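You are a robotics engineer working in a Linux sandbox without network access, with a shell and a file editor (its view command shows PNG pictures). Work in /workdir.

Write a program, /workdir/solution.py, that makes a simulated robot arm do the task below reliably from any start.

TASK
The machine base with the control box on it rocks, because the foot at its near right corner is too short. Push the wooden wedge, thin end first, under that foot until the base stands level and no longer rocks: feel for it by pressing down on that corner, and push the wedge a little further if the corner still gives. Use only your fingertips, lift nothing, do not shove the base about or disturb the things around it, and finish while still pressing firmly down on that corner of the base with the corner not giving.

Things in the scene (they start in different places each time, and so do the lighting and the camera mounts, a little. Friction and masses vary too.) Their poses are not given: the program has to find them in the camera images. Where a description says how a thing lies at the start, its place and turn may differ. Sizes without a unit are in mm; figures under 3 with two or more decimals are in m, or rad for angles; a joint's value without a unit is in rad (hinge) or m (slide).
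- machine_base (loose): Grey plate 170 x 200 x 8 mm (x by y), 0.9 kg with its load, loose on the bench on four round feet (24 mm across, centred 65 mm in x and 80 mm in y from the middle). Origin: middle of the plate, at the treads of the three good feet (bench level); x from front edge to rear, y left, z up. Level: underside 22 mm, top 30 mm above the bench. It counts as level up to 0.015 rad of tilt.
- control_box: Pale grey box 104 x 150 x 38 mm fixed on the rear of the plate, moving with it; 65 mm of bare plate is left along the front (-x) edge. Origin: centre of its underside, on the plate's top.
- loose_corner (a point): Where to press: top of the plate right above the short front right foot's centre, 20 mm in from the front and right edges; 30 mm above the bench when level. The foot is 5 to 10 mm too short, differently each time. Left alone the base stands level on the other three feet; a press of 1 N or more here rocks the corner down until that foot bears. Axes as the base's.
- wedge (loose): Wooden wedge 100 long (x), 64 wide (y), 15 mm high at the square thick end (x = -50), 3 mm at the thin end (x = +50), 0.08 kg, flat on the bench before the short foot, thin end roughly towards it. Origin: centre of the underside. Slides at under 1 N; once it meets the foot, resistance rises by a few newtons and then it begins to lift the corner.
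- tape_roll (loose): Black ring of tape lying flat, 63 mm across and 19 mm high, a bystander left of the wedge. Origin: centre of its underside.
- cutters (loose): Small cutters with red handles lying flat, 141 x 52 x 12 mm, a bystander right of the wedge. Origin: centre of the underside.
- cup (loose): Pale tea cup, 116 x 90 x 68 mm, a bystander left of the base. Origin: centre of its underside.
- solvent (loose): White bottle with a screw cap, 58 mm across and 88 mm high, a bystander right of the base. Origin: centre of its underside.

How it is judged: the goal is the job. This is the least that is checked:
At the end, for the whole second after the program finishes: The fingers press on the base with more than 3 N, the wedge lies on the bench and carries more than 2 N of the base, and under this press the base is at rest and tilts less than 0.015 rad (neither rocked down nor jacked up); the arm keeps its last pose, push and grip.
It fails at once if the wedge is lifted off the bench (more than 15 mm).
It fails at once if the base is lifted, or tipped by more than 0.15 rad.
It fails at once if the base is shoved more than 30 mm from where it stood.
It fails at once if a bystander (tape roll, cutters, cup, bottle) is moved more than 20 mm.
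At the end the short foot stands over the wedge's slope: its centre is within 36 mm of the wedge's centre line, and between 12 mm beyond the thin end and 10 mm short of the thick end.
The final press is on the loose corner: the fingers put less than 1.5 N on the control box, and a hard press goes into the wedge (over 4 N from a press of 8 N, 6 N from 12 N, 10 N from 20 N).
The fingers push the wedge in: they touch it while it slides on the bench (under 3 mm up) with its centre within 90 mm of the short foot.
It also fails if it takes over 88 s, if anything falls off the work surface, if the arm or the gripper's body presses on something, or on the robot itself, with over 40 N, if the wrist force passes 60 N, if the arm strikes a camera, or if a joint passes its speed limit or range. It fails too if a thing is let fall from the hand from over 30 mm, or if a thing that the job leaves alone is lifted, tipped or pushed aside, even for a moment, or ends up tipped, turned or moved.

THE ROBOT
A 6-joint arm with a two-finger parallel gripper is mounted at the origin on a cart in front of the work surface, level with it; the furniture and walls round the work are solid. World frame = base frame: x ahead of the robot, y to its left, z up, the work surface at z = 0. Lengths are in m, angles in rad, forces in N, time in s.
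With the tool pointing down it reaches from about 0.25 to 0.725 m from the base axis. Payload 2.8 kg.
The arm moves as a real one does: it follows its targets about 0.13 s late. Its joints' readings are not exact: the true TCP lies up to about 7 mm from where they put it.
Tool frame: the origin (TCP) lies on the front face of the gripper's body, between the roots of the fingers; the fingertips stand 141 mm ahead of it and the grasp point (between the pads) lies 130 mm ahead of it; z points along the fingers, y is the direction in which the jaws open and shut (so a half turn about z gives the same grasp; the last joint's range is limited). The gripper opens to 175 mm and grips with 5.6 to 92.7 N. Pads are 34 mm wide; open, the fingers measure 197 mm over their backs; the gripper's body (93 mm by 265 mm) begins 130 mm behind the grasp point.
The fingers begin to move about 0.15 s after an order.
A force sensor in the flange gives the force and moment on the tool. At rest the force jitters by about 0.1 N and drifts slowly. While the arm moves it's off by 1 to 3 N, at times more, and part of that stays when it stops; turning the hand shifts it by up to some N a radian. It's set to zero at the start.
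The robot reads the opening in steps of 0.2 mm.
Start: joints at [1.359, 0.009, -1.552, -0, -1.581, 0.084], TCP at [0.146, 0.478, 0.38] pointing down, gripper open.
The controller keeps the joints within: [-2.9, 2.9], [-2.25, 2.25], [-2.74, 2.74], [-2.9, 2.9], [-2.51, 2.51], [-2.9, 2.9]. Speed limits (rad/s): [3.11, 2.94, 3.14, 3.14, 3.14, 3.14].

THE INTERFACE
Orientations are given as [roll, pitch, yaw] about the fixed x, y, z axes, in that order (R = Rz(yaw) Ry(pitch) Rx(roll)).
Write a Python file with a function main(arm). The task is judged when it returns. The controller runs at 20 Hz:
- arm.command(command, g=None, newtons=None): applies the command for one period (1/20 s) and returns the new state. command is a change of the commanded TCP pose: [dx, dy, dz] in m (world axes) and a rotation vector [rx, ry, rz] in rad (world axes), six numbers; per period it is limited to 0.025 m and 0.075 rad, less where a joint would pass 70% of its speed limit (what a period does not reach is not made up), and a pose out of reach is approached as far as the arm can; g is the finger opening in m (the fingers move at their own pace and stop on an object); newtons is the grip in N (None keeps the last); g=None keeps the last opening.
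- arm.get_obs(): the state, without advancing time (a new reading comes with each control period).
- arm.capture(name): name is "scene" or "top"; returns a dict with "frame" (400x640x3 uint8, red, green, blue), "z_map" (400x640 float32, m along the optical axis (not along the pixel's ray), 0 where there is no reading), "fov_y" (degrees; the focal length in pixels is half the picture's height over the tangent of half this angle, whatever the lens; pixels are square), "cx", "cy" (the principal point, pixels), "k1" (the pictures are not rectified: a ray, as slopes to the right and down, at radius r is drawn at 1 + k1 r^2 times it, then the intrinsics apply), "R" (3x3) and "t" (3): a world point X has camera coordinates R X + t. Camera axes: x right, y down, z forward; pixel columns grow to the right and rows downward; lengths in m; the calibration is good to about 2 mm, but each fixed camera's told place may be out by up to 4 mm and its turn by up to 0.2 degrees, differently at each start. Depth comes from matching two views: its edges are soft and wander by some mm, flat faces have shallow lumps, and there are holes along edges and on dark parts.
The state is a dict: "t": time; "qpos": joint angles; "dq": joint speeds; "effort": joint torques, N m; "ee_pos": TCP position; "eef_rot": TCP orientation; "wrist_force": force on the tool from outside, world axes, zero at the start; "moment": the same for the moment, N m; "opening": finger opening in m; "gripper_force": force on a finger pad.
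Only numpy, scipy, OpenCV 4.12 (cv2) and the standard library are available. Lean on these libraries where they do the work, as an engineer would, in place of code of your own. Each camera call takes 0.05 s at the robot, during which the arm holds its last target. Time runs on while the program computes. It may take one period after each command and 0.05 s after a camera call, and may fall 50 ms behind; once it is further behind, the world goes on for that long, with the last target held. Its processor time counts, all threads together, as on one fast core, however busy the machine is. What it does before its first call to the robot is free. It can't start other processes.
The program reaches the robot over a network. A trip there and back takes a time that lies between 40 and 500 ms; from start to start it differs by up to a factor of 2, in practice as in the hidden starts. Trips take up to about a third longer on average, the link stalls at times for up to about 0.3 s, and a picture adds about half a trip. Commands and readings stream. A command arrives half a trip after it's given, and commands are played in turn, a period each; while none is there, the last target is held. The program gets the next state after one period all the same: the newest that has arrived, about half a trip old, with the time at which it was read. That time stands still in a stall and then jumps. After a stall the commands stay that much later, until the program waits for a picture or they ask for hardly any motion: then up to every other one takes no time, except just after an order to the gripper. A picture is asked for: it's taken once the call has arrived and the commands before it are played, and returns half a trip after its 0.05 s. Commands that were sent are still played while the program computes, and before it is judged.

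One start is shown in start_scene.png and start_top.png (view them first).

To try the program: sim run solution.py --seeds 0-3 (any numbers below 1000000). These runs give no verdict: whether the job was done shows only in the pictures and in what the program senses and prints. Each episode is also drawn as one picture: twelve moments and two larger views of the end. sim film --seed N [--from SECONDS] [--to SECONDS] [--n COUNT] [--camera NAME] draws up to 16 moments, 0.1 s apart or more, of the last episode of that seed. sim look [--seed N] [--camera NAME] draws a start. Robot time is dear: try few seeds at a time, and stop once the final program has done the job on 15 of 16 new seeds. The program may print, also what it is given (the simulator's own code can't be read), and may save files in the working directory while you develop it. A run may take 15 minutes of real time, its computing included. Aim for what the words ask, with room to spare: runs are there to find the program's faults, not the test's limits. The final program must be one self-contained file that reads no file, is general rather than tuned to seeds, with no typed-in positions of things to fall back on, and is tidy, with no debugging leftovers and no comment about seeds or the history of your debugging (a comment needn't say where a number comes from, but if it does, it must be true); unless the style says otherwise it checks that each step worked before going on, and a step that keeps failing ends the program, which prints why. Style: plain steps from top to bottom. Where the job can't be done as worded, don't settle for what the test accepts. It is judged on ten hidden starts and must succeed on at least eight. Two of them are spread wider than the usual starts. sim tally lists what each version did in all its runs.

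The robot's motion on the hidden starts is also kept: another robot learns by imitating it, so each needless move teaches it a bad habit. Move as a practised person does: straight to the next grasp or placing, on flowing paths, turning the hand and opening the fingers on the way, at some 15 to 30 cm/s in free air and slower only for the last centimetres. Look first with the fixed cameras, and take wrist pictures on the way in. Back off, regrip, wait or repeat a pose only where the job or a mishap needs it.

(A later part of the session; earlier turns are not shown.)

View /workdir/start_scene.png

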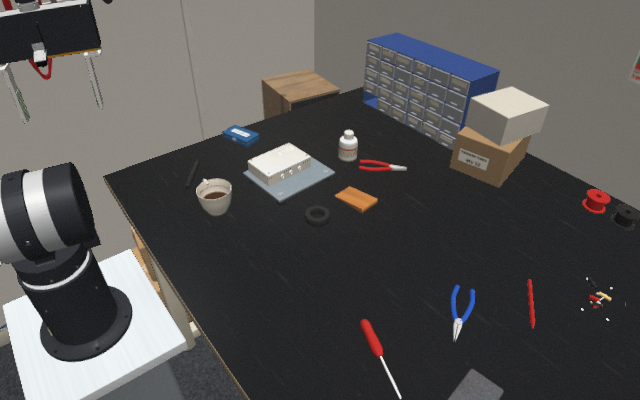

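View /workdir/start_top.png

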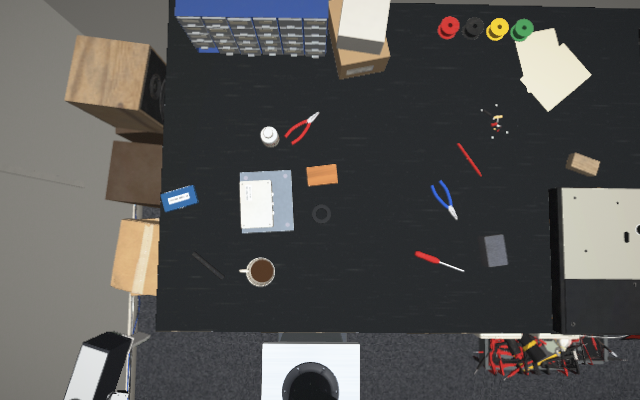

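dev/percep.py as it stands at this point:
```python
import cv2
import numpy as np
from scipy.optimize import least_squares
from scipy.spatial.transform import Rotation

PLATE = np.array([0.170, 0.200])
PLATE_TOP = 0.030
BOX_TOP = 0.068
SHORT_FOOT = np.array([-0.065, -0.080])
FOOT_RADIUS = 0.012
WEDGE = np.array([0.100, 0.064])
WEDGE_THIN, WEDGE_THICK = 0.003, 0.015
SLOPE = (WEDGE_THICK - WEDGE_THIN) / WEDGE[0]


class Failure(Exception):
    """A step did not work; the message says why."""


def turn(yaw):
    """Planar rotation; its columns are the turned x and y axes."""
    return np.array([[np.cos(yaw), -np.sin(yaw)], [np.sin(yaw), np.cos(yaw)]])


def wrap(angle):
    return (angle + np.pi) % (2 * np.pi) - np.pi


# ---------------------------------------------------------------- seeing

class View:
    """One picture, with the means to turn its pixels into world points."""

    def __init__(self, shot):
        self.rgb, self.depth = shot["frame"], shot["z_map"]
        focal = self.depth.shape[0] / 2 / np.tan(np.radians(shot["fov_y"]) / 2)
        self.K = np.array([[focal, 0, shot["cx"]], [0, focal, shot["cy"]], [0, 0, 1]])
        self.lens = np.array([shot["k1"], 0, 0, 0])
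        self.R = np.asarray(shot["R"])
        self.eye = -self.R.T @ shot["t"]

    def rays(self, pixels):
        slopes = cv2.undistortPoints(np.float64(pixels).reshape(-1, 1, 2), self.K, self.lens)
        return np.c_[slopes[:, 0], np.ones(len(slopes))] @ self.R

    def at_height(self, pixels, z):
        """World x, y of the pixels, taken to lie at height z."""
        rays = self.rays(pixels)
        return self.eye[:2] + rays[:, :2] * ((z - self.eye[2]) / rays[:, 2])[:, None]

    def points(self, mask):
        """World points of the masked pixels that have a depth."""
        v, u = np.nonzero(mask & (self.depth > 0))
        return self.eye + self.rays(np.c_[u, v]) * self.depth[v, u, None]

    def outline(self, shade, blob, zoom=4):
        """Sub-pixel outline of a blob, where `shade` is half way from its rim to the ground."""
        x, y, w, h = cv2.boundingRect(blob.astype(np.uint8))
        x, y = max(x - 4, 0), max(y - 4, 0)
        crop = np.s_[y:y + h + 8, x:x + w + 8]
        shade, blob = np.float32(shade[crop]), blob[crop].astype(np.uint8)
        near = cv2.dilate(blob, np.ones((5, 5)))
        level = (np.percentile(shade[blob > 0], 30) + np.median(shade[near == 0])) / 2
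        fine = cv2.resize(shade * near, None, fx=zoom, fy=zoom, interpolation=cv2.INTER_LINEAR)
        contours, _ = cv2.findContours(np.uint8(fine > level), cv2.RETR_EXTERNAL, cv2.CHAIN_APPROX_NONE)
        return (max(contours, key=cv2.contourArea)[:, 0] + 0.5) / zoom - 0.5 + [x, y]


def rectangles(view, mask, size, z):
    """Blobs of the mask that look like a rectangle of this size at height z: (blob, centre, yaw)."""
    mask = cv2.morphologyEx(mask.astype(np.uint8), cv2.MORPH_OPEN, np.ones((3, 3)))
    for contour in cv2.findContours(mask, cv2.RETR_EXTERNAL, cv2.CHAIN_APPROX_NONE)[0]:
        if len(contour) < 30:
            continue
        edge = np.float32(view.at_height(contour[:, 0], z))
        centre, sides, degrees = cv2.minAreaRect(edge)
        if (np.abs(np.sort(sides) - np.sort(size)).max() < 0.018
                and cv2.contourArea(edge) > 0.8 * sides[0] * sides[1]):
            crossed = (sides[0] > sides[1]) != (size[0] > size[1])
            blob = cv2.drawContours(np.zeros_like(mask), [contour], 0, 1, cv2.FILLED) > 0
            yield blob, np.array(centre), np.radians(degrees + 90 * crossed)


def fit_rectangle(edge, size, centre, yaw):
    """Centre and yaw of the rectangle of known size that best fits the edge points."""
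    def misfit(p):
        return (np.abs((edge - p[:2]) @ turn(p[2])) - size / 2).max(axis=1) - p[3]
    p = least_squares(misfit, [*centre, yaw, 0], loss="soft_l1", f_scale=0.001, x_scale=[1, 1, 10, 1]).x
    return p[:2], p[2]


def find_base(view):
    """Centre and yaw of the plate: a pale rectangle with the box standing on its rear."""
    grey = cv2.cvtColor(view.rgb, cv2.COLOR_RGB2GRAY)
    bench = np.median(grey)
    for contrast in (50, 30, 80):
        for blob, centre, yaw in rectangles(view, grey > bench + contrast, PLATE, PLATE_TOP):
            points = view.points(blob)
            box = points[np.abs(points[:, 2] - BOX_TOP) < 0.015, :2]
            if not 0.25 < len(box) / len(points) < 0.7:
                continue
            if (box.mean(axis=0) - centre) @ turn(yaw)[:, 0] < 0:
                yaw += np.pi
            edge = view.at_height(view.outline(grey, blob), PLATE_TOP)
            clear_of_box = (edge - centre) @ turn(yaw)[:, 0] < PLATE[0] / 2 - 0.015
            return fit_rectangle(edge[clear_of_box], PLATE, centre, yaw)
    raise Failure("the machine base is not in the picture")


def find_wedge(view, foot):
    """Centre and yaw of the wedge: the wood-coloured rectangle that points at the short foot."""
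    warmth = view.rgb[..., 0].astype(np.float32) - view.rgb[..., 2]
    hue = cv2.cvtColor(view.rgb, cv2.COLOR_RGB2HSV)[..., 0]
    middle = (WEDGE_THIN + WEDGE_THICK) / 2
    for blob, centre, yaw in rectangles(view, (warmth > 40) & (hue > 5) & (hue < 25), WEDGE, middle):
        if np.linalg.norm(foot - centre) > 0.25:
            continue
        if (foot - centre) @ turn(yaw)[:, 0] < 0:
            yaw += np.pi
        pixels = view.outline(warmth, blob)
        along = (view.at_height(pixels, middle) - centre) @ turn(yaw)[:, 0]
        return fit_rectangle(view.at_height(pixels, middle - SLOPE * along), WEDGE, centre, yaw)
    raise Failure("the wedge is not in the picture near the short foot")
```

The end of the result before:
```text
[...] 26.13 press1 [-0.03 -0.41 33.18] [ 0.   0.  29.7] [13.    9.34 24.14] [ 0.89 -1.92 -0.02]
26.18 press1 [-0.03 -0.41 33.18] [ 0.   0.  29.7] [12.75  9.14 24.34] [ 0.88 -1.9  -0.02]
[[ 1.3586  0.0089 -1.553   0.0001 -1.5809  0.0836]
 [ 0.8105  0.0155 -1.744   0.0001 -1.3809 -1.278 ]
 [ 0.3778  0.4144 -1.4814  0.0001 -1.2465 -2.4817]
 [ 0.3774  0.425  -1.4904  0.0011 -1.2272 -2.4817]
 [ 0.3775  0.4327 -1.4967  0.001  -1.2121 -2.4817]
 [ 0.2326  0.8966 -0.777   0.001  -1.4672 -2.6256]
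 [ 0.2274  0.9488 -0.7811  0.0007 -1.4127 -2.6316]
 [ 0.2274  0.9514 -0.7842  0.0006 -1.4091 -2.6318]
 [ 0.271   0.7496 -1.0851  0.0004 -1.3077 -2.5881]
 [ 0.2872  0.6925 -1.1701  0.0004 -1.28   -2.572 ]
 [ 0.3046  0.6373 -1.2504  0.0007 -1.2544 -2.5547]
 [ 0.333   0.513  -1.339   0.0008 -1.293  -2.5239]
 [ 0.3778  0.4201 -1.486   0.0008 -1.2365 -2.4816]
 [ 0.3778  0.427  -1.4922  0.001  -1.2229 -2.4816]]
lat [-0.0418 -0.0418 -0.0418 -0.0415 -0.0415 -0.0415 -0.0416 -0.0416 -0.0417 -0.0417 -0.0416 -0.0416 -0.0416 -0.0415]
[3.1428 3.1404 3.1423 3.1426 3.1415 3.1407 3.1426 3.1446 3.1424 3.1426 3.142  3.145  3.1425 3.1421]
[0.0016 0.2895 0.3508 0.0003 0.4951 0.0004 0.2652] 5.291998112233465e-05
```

```bash
cd /workdir; python3 - <<'E'
p=open('dev/percep.py').read()
seeing=p[p.index("class Failure"):]
seeing=seeing.replace("""    grey = cv2.cvtColor(view.rgb, cv2.COLOR_RGB2GRAY)
    bench""","""    grey = cv2.cvtColor(view.rgb, cv2.COLOR_RGB2GRAY)
    bench""")
head='''"""Steady a rocking machine base: push a wedge under its short foot, then press on that corner.

The top camera finds the base and the wedge. The fingertips touch the bench behind the wedge
to learn its height, steer the wedge to the foot and push until the resistance rises. A press
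on the corner then tells whether it still gives; if it does, the wedge is pushed further.
Units are m, rad, N and s.
"""
import cv2
import numpy as np
from scipy.interpolate import BPoly
from scipy.optimize import least_squares
from scipy.spatial.transform import Rotation

# The things
PLATE = np.array([0.170, 0.200])
PLATE_TOP = 0.030
BOX_TOP = 0.068
SHORT_FOOT = np.array([-0.065, -0.080])     # in the plate's frame
FOOT_RADIUS = 0.012
FOOT_GAPS = (0.005, 0.010)                  # least and most that the foot is too short
WEDGE = np.array([0.100, 0.064])
WEDGE_THIN, WEDGE_THICK = 0.003, 0.015
SLOPE = (WEDGE_THICK - WEDGE_THIN) / WEDGE[0]

# The robot
PERIOD = 0.05
FINGER_LENGTH = 0.141
FINGER_HALF_WIDTH = 0.017
SENSOR_TO_TIP = 0.27        # lever from the force sensor to the fingertips
WRIST_TO_TIP = 0.40
UPRIGHT_REACH = 0.78        # further out than this the hand leans
LAST_JOINT_RANGE = 2.6
TURN_RATE = 1.1
PLACE_ERROR = 0.014         # camera and arm together, along the bench
HEIGHT_ERROR = 0.007
FORCE_LIMIT = 45.0

# The job
PUSH_OPENING, PRESS_OPENING = 0.024, 0.002
PUSH_HEIGHT = 0.005         # fingertips above the bench
STAND_OFF = 0.020           # fingertips land this far behind the wedge
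HOVER = 0.004               # the slow press starts this far above the level plate
TOUCH_FORCE = 4.0
RESISTANCE_RISE = 1.0
LIGHT_FORCE, FIRM_FORCE = 0.8, 7.0
HOLD_FORCES = (9.0, 25.0)
MOST_GIVE = 0.0009          # travel from a light to a firm press on a corner that bears
LOWEST, HIGHEST = -0.0018, 0.0020   # the pressed corner's height, counted from level
TRIES = 4

DOWN = np.array([0.0, 0.0, -1.0])


'''
rest='''

def look(arm):
    """The short foot's place, and the wedge's centre and yaw."""
    for tries_left in reversed(range(TRIES)):
        view = View(arm.capture("top"))
        try:
            centre, yaw = find_base(view)
            foot = centre + turn(yaw) @ SHORT_FOOT
            return foot, *find_wedge(view, foot)
        except Failure:
            if not tries_left:
                raise


# ---------------------------------------------------------------- planning
# A pose is [x, y, z, heading, lean]: the place of the fingertips, the direction in which
# they push (across the jaws), and how far the hand leans over that way.

def forward(pose):
    return np.array([np.cos(pose[3]), np.sin(pose[3]), 0.0])


def moved(pose, shift):
    return pose + np.r_[shift, 0, 0]


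def raised_to(pose, z):
    return np.r_[pose[:2], z, pose[3:]]


def curve(*poses):
    """A smooth path from the first pose to the last, drawn towards those between."""
    return BPoly(np.array(poses)[:, None], [0, 1])(np.linspace(0, 1, 100))


def distance_at_contact(gap):
    """From the wedge's centre to the foot's when the slope meets a foot this much too short."""
    return WEDGE[0] / 2 + FOOT_RADIUS - (gap - WEDGE_THIN) / SLOPE


def plan_push(foot, centre, yaw):
    """Poses that steer the wedge onto a line through the foot, up to where the two may first meet."""
    step, least_radius, easing = 0.001, 0.10, 0.018
    behind = WEDGE[0] / 2 + FINGER_HALF_WIDTH
    track = [(centre - back * turn(yaw)[:, 0], yaw) for back in np.arange(STAND_OFF, 0, -step)]
    while np.linalg.norm(foot - centre) > distance_at_contact(FOOT_GAPS[0]) + PLACE_ERROR:
        off = wrap(np.arctan2(*(foot - centre)[::-1]) - yaw)
        yaw = yaw + step * np.clip(off / easing, -1 / least_radius, 1 / least_radius)
        centre = centre + step * turn(yaw)[:, 0]
        track.append((centre, yaw))
    path = np.array([[*(c - behind * turn(a)[:, 0]), 0, a, 0] for c, a in track])
    path[:, 4] = max(0, np.linalg.norm(path[0, :2]) - UPRIGHT_REACH) / WRIST_TO_TIP
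    return path


# ---------------------------------------------------------------- moving and feeling

class Hand:
    """Streams fingertip poses to the arm and keeps what it reads back."""

    def __init__(self, arm, path):
        """Of the hand's two equivalent turns, takes the nearer one that can follow the path."""
        self.arm = arm
        self.state = arm.get_obs()
        self.readings = [self.state]
        self.tcp = np.array(self.state["ee_pos"])
        self.rotation = Rotation.from_euler("xyz", self.state["eef_rot"])
        yaw = self.state["eef_rot"][2]
        bearings = np.arctan2(path[:, 1], path[:, 0])
        offsets = [k * np.pi for k in range(-4, 5)
                   if np.abs(bearings - path[:, 3] - k * np.pi).max() < LAST_JOINT_RANGE]
        self.yaw_offset = min(offsets, key=lambda offset: abs(path[0, 3] + offset - yaw))
        self.pose = np.r_[self.tip(self.state), yaw - self.yaw_offset, 0]
        self.pose[:3] = self.tcp + FINGER_LENGTH * DOWN

    @staticmethod
    def tip(state):
        """The middle of the fingertips, at the height of their lower edge."""
        axes = Rotation.from_euler("xyz", state["eef_rot"]).as_matrix()
        return state["ee_pos"] + FINGER_LENGTH * axes[:, 2] + FINGER_HALF_WIDTH * abs(axes[2, 0]) * DOWN

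    def step(self, pose, opening=None):
        rotation = Rotation.from_euler("ZYZX", [*pose[3:], self.yaw_offset, np.pi])
        self.pose = pose
'''
E
cat > dev/build.py <<'EOF'
p=open('dev/percep.py').read()
seeing=p[p.index("class Failure"):]
head='''"""Steady a rocking machine base: push a wedge under its short foot, then press on that corner.

The top camera finds the base and the wedge. The fingertips touch the bench behind the wedge
to learn its height, steer the wedge to the foot and push until the resistance rises. A press
on the corner then tells whether it still gives; if it does, the wedge is pushed further.
Units are m, rad, N and s.
"""
import cv2
import numpy as np
from scipy.interpolate import BPoly
from scipy.optimize import least_squares
from scipy.spatial.transform import Rotation

# The things
PLATE = np.array([0.170, 0.200])
PLATE_TOP = 0.030
BOX_TOP = 0.068
SHORT_FOOT = np.array([-0.065, -0.080])     # in the plate's frame
FOOT_RADIUS = 0.012
FOOT_GAPS = (0.005, 0.010)                  # least and most that the foot is too short
WEDGE = np.array([0.100, 0.064])
WEDGE_THIN, WEDGE_THICK = 0.003, 0.015
SLOPE = (WEDGE_THICK - WEDGE_THIN) / WEDGE[0]

# The robot
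PERIOD = 0.05
FINGER_LENGTH = 0.141
FINGER_HALF_WIDTH = 0.017
SENSOR_TO_TIP = 0.27        # lever from the force sensor to the fingertips
WRIST_TO_TIP = 0.40
UPRIGHT_REACH = 0.78        # further out than this the hand leans
LAST_JOINT_RANGE = 2.5
TURN_RATE = 1.1
PLACE_ERROR = 0.014         # camera and arm together, along the bench
HEIGHT_ERROR = 0.007
FORCE_LIMIT = 45.0

# The job
PUSH_OPENING, PRESS_OPENING = 0.024, 0.002
PUSH_HEIGHT = 0.005         # fingertips above the bench
STAND_OFF = 0.020           # fingertips land this far behind the wedge
HOVER = 0.004               # the slow press starts this far above the level plate
TOUCH_FORCE = 4.0
RESISTANCE_RISE = 1.0
LIGHT_FORCE, FIRM_FORCE = 0.8, 7.0
HOLD_FORCES = (9.0, 25.0)
MOST_GIVE = 0.0009          # travel from a light to a firm press on a corner that bears
LOWEST, HIGHEST = -0.0018, 0.0020   # the pressed corner's height, counted from level
TRIES = 4

DOWN = np.array([0.0, 0.0, -1.0])


'''
rest='''

def look(arm):
    """The short foot's place, and the wedge's centre and yaw."""
    for tries_left in reversed(range(TRIES)):
        view = View(arm.capture("top"))
        try:
            centre, yaw = find_base(view)
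            foot = centre + turn(yaw) @ SHORT_FOOT
            return (foot, *find_wedge(view, foot))
        except Failure:
            if not tries_left:
                raise


# ---------------------------------------------------------------- planning
# A pose is [x, y, z, heading, lean]: the place of the fingertips, the direction in which
# they push (across the jaws), and how far the hand leans over that way.

def forward(pose):
    return np.array([np.cos(pose[3]), np.sin(pose[3]), 0.0])


def moved(pose, shift):
    return pose + np.r_[shift, 0, 0]


def at_level(pose, z):
    return np.r_[pose[:2], z, pose[3:]]


def curve(*poses):
    """A smooth path from the first pose to the last, drawn towards those between."""
    return BPoly(np.array(poses)[:, None], [0, 1])(np.linspace(0, 1, 100))


def distance_at_contact(gap):
    """From the wedge's centre to the foot's when the slope meets a foot this much too short."""
    return WEDGE[0] / 2 + FOOT_RADIUS - (gap - WEDGE_THIN) / SLOPE


def plan_push(foot, centre, yaw):
    """Poses that steer the wedge onto a line through the foot, up to where the two may first meet."""
    step, least_radius, easing = 0.001, 0.10, 0.018
    behind = WEDGE[0] / 2 + FINGER_HALF_WIDTH
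    track = [(centre - back * turn(yaw)[:, 0], yaw) for back in np.arange(STAND_OFF, 0, -step)]
    while np.linalg.norm(foot - centre) > distance_at_contact(FOOT_GAPS[0]) + PLACE_ERROR:
        off = wrap(np.arctan2(*(foot - centre)[::-1]) - yaw)
        if abs(off) > 1:
            raise Failure("the wedge is turned too far from the short foot to be steered there")
        yaw = yaw + step * np.clip(off / easing, -1 / least_radius, 1 / least_radius)
        centre = centre + step * turn(yaw)[:, 0]
        track.append((centre, yaw))
    path = np.array([[*(c - behind * turn(a)[:, 0]), 0, a, 0] for c, a in track])
    path[:, 4] = max(0, np.linalg.norm(path[0, :2]) - UPRIGHT_REACH) / WRIST_TO_TIP
    return path


# ---------------------------------------------------------------- moving and feeling

def tip_offset(rotation):
    """From the TCP to the middle of the fingertips, at the height of their lower edge."""
    axes = rotation.as_matrix()
    return FINGER_LENGTH * axes[:, 2] + FINGER_HALF_WIDTH * abs(axes[2, 0]) * DOWN


def tip(state):
    return state["ee_pos"] + tip_offset(Rotation.from_euler("xyz", state["eef_rot"]))


def pressure(state):
    """Upward force on the fingers, with the sensor's offset still in it."""
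    return state["wrist_force"][2]


class Hand:
    """Streams fingertip poses to the arm and keeps the readings that come back."""

    def __init__(self, arm, path):
        """Of the hand's equivalent half turns, takes the nearest in which it can follow the path."""
        state = arm.get_obs()
        yaw = state["eef_rot"][2]
        last_joint = np.arctan2(path[:, 1], path[:, 0]) - path[:, 3]
        half_turns = [a for a in np.arange(-4, 5) * np.pi if np.abs(last_joint - a).max() < LAST_JOINT_RANGE]
        self.half_turn = min(half_turns, key=lambda a: abs(path[0, 3] + a - yaw))
        self.arm, self.readings = arm, [state]
        self.rotation = Rotation.from_euler("xyz", state["eef_rot"])
        self.pose = np.r_[tip(state), yaw - self.half_turn, 0]

    def step(self, pose, opening=None):
        rotation = Rotation.from_euler("ZY", pose[3:]) * Rotation.from_euler("ZX", [self.half_turn, np.pi])
        shift = pose[:3] - tip_offset(rotation) - self.pose[:3] + tip_offset(self.rotation)
        state = self.arm.command(np.r_[shift, (rotation * self.rotation.inv()).as_rotvec()], opening)
        self.pose, self.rotation = pose, rotation
        if state["t"] > self.readings[-1]["t"]:
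            self.readings.append(state)
        if np.linalg.norm(state["wrist_force"]) > FORCE_LIMIT:
            raise Failure("the hand met something hard")

    def glide(self, path, speed, ramp, opening=None):
        """Follows a path at this speed, easing in and out over `ramp` seconds."""
        steps = np.diff(path, axis=0)
        times = np.maximum(np.linalg.norm(steps[:, :3], axis=1) / speed, np.abs(steps[:, 3]) / TURN_RATE)
        times = np.r_[0, np.cumsum(times)]
        pace = np.convolve(np.ones(int(np.ceil(times[-1] / PERIOD))), np.hanning(round(ramp / PERIOD) + 2)[1:-1])
        for t in np.cumsum(pace) / pace.sum() * times[-1]:
            self.step(np.array([np.interp(t, times, column) for column in path.T]), opening)

    def feel(self, direction, sense, rise, lead, reach):
        """Creeps on until `sense` of the readings has risen by `rise`, for `reach` at most.

        The target stays less than `lead` ahead of the last reading, which bounds the overshoot
        however slow the link is. Returns the readings on the way and the level of `sense`
        before the rise, or None if there was no rise.
        """
        start, first, level = self.pose[:3], None, None
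        deadline = self.readings[-1]["t"] + 20
        while (self.pose[:3] - start) @ direction < reach:
            if self.readings[-1]["t"] > deadline:
                raise Failure("the arm does not follow its target")
            slack = lead - (self.pose[:3] - tip(self.readings[-1])) @ direction
            if first is None and slack > 0:
                first = len(self.readings) - 1
                level = np.median([sense(state) for state in self.readings[-7:]])
            if first is not None and min(sense(state) for state in self.readings[-2:]) > level + rise:
                return self.readings[first:], level
            self.step(moved(self.pose, 0.25 * np.clip(slack, 0, lead) * direction))
        return None

    def wait(self, seconds):
        end = self.readings[-1]["t"] + seconds
        while self.readings[-1]["t"] < end:
            self.step(self.pose)


# ---------------------------------------------------------------- the steps

def land_behind_wedge(hand, landing):
    """Comes down behind the wedge and touches the bench. Returns its height as the arm reads it."""
    path = curve(hand.pose, at_level(landing, 0.18), at_level(landing, HEIGHT_ERROR + 0.003))
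    path[:, 3] = np.interp(np.linspace(0, 1, len(path)), [0, 0.7], path[[0, -1], 3])
    hand.glide(path, 0.27, 0.8, PUSH_OPENING)
    felt = hand.feel(DOWN, pressure, TOUCH_FORCE, lead=0.003, reach=2 * HEIGHT_ERROR + 0.008)
    if felt is None:
        raise Failure("the fingertips did not find the bench")
    place = tip(felt[0][-1])
    if np.linalg.norm(place[:2] - landing[:2]) > 0.006:
        raise Failure("the fingertips did not reach the place behind the wedge")
    return place[2]


def slide_wedge_to_foot(hand, path, bench):
    """Rises off the bench and pushes the wedge along the path."""
    path = path.copy()
    height = bench + PUSH_HEIGHT
    path[:, 2] = height + (hand.pose[2] - height) * np.exp(-0.5 * np.arange(1, len(path) + 1))
    hand.glide(np.vstack([hand.pose, path]), 0.07, 0.6)


def push_until_it_bears(hand, foot):
    """Pushes slowly on until the resistance rises. The moment shows it far more cleanly than the force."""
    direction = forward(hand.pose)
    across = np.cross(direction, DOWN)
    to_foot = (foot - hand.pose[:2]) @ direction[:2] - FINGER_HALF_WIDTH - WEDGE[0] / 2
    lead = 0.006
    reach = to_foot - distance_at_contact(FOOT_GAPS[1]) + PLACE_ERROR + lead
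    if hand.feel(direction, lambda state: state["moment"] @ across / SENSOR_TO_TIP,
                 RESISTANCE_RISE, lead, reach) is None:
        raise Failure("the wedge went all the way in and did not meet the foot")


def press_corner(hand, foot, bench):
    """Hops onto the corner and presses. Returns its give, its height from level, and the force offset."""
    corner = np.r_[foot, bench + PLATE_TOP + HOVER, hand.pose[3], 0]
    clear = moved(hand.pose, -0.018 * forward(hand.pose))
    top = bench + PLATE_TOP + 0.035
    hand.glide(curve(hand.pose, clear, at_level(clear, top), at_level(corner, top), corner),
               0.15, 0.5, PRESS_OPENING)
    felt = hand.feel(DOWN, pressure, FIRM_FORCE, lead=0.003, reach=HOVER + FOOT_GAPS[1] + 0.008)
    if felt is None:
        raise Failure("the fingertips did not find the corner of the base")
    readings, offset = felt
    heights = np.array([tip(state)[2] for state in readings]) - bench - PLATE_TOP
    forces = np.array([pressure(state) for state in readings]) - offset
    first_touch = min(np.flatnonzero(forces < LIGHT_FORCE).max(initial=-1) + 1, len(forces) - 1)
    firm = np.argmax(forces > FIRM_FORCE)
    return heights[first_touch] - heights[firm], heights[firm], offset


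def return_to_wedge(hand, pushed):
    """Hops back down behind the wedge and up to where the last push ended."""
    behind = moved(pushed, -0.025 * forward(pushed))
    top = pushed[2] + PLATE_TOP + 0.035
    hand.glide(curve(hand.pose, at_level(hand.pose, top), at_level(behind, top), behind,
                     moved(pushed, -0.006 * forward(pushed))), 0.15, 0.5, PUSH_OPENING)


def hold_firmly(hand, offset):
    """Leaves the fingers pressing with a firm, steady force. Returns that force."""
    for _ in range(2 * TRIES):
        hand.wait(0.7)
        force = np.mean([pressure(state) for state in hand.readings[-3:]]) - offset
        if HOLD_FORCES[0] < force < HOLD_FORCES[1]:
            return force
        hand.step(moved(hand.pose, 0.0005 * np.sign(HOLD_FORCES[0] - force) * DOWN))
    raise Failure("the press on the corner does not settle at a firm force")


def steady_the_base(arm):
    foot, wedge, wedge_yaw = look(arm)
    path = plan_push(foot, wedge, wedge_yaw)
    hand = Hand(arm, path)
    bench = land_behind_wedge(hand, path[0])
    slide_wedge_to_foot(hand, path, bench)

    for tries_left in reversed(range(TRIES)):
        push_until_it_bears(hand, foot)
        pushed = hand.pose
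        give, height, offset = press_corner(hand, foot, bench)
        print(f"The corner gives {1000 * give:.1f} mm and stands {1000 * height:+.1f} mm from level.")
        if height > HIGHEST:
            raise Failure("the corner is jacked up")
        if give < MOST_GIVE and height > LOWEST:
            break
        if not tries_left:
            raise Failure("the corner still gives")
        return_to_wedge(hand, pushed)

    force = hold_firmly(hand, offset)
    print(f"Done: pressing on the corner with {force:.0f} N.")


def main(arm):
    try:
        steady_the_base(arm)
    except Failure as failure:
        print(f"Stopped: {failure}.")
'''
open('solution.py','w').write(head+seeing+rest)
EOF
python3 dev/build.py
cat > dev/logtail.py <<'E'

import pickle
_main=main
class _W:
    def __init__(s,a): s.a=a; s.L=[]; s.caps=[]; s.P=a.get_obs()["ee_pos"].copy(); s.tag=""
    def get_obs(s): return s.a.get_obs()
    def capture(s,n): c=s.a.capture(n); s.caps.append(c); return c
    def command(s,c,g=None):
        st=s.a.command(c,g); s.P=s.P+c[:3]; s.L.append(dict(st,cmd=s.P,tag=s.tag)); return st
def main(arm):
    w=_W(arm); G=globals(); info={}
    def wrapf(n):
        f=G[n]
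        def g(*a):
            w.tag=n; r=f(*a); info[n]=r; info[n+"_n"]=len(w.L); return r
        G[n]=g
    for n in "look plan_push land_behind_wedge slide_wedge_to_foot push_until_it_bears press_corner return_to_wedge hold_firmly".split(): wrapf(n)
    _main(w)
    for _ in range(EXTRA): w.tag="after"; w.command(np.zeros(6))
    name="%d"%(abs(hash(tuple(w.caps[0]["t"])))%100000)
    end=[arm.capture("scene"),arm.capture("top")] if EXTRA else None
    pickle.dump((w.L,info,w.caps,end),open(f"/workdir/dev/log_{name}.pkl","wb")); print("log",name)
EXTRA=15
E
cat solution.py dev/logtail.py > dev/t.py; sim run dev/t.py --seeds 1-4
```

```text
seed 1: ran (15.53 s)
  peaks (forces smoothed over 0.04 s; joint_speed as a share of its limit): {'wrist_N': 15.53, 'joint_speed': 0.26}
  printed:
    The corner gives 0.1 mm and stands -0.6 mm from level.
    Done: pressing on the corner with 16 N.
    log 85061
seed 2: ran (17.33 s)
  peaks (forces smoothed over 0.04 s; joint_speed as a share of its limit): {'wrist_N': 20.24, 'joint_speed': 0.19}
  printed:
    The corner gives 0.1 mm and stands -1.0 mm from level.
    Done: pressing on the corner with 18 N.
    log 22291
seed 3: ran (16.96 s)
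  peaks (forces smoothed over 0.04 s; joint_speed as a share of its limit): {'wrist_N': 14.44, 'joint_speed': 0.24}
  printed:
    The corner gives 0.1 mm and stands -0.6 mm from level.
    Done: pressing on the corner with 13 N.
    log 54992
seed 4: ran (18.32 s)
  peaks (forces smoothed over 0.04 s; joint_speed as a share of its limit): {'wrist_N': 27.53, 'joint_speed': 0.24}
  printed:
    The corner gives 0.1 mm and stands +0.9 mm from level.
    Done: pressing on the corner with 16 N.
    log 77754
seed 1 drawn, picture: /workdir/pics/film_11_1.png
seed 2 drawn, picture: /workdir/pics/film_11_2.png
seed 3 drawn, picture: /workdir/pics/film_11_3.png
seed 4 drawn, picture: /workdir/pics/film_11_4.png
4 run
```

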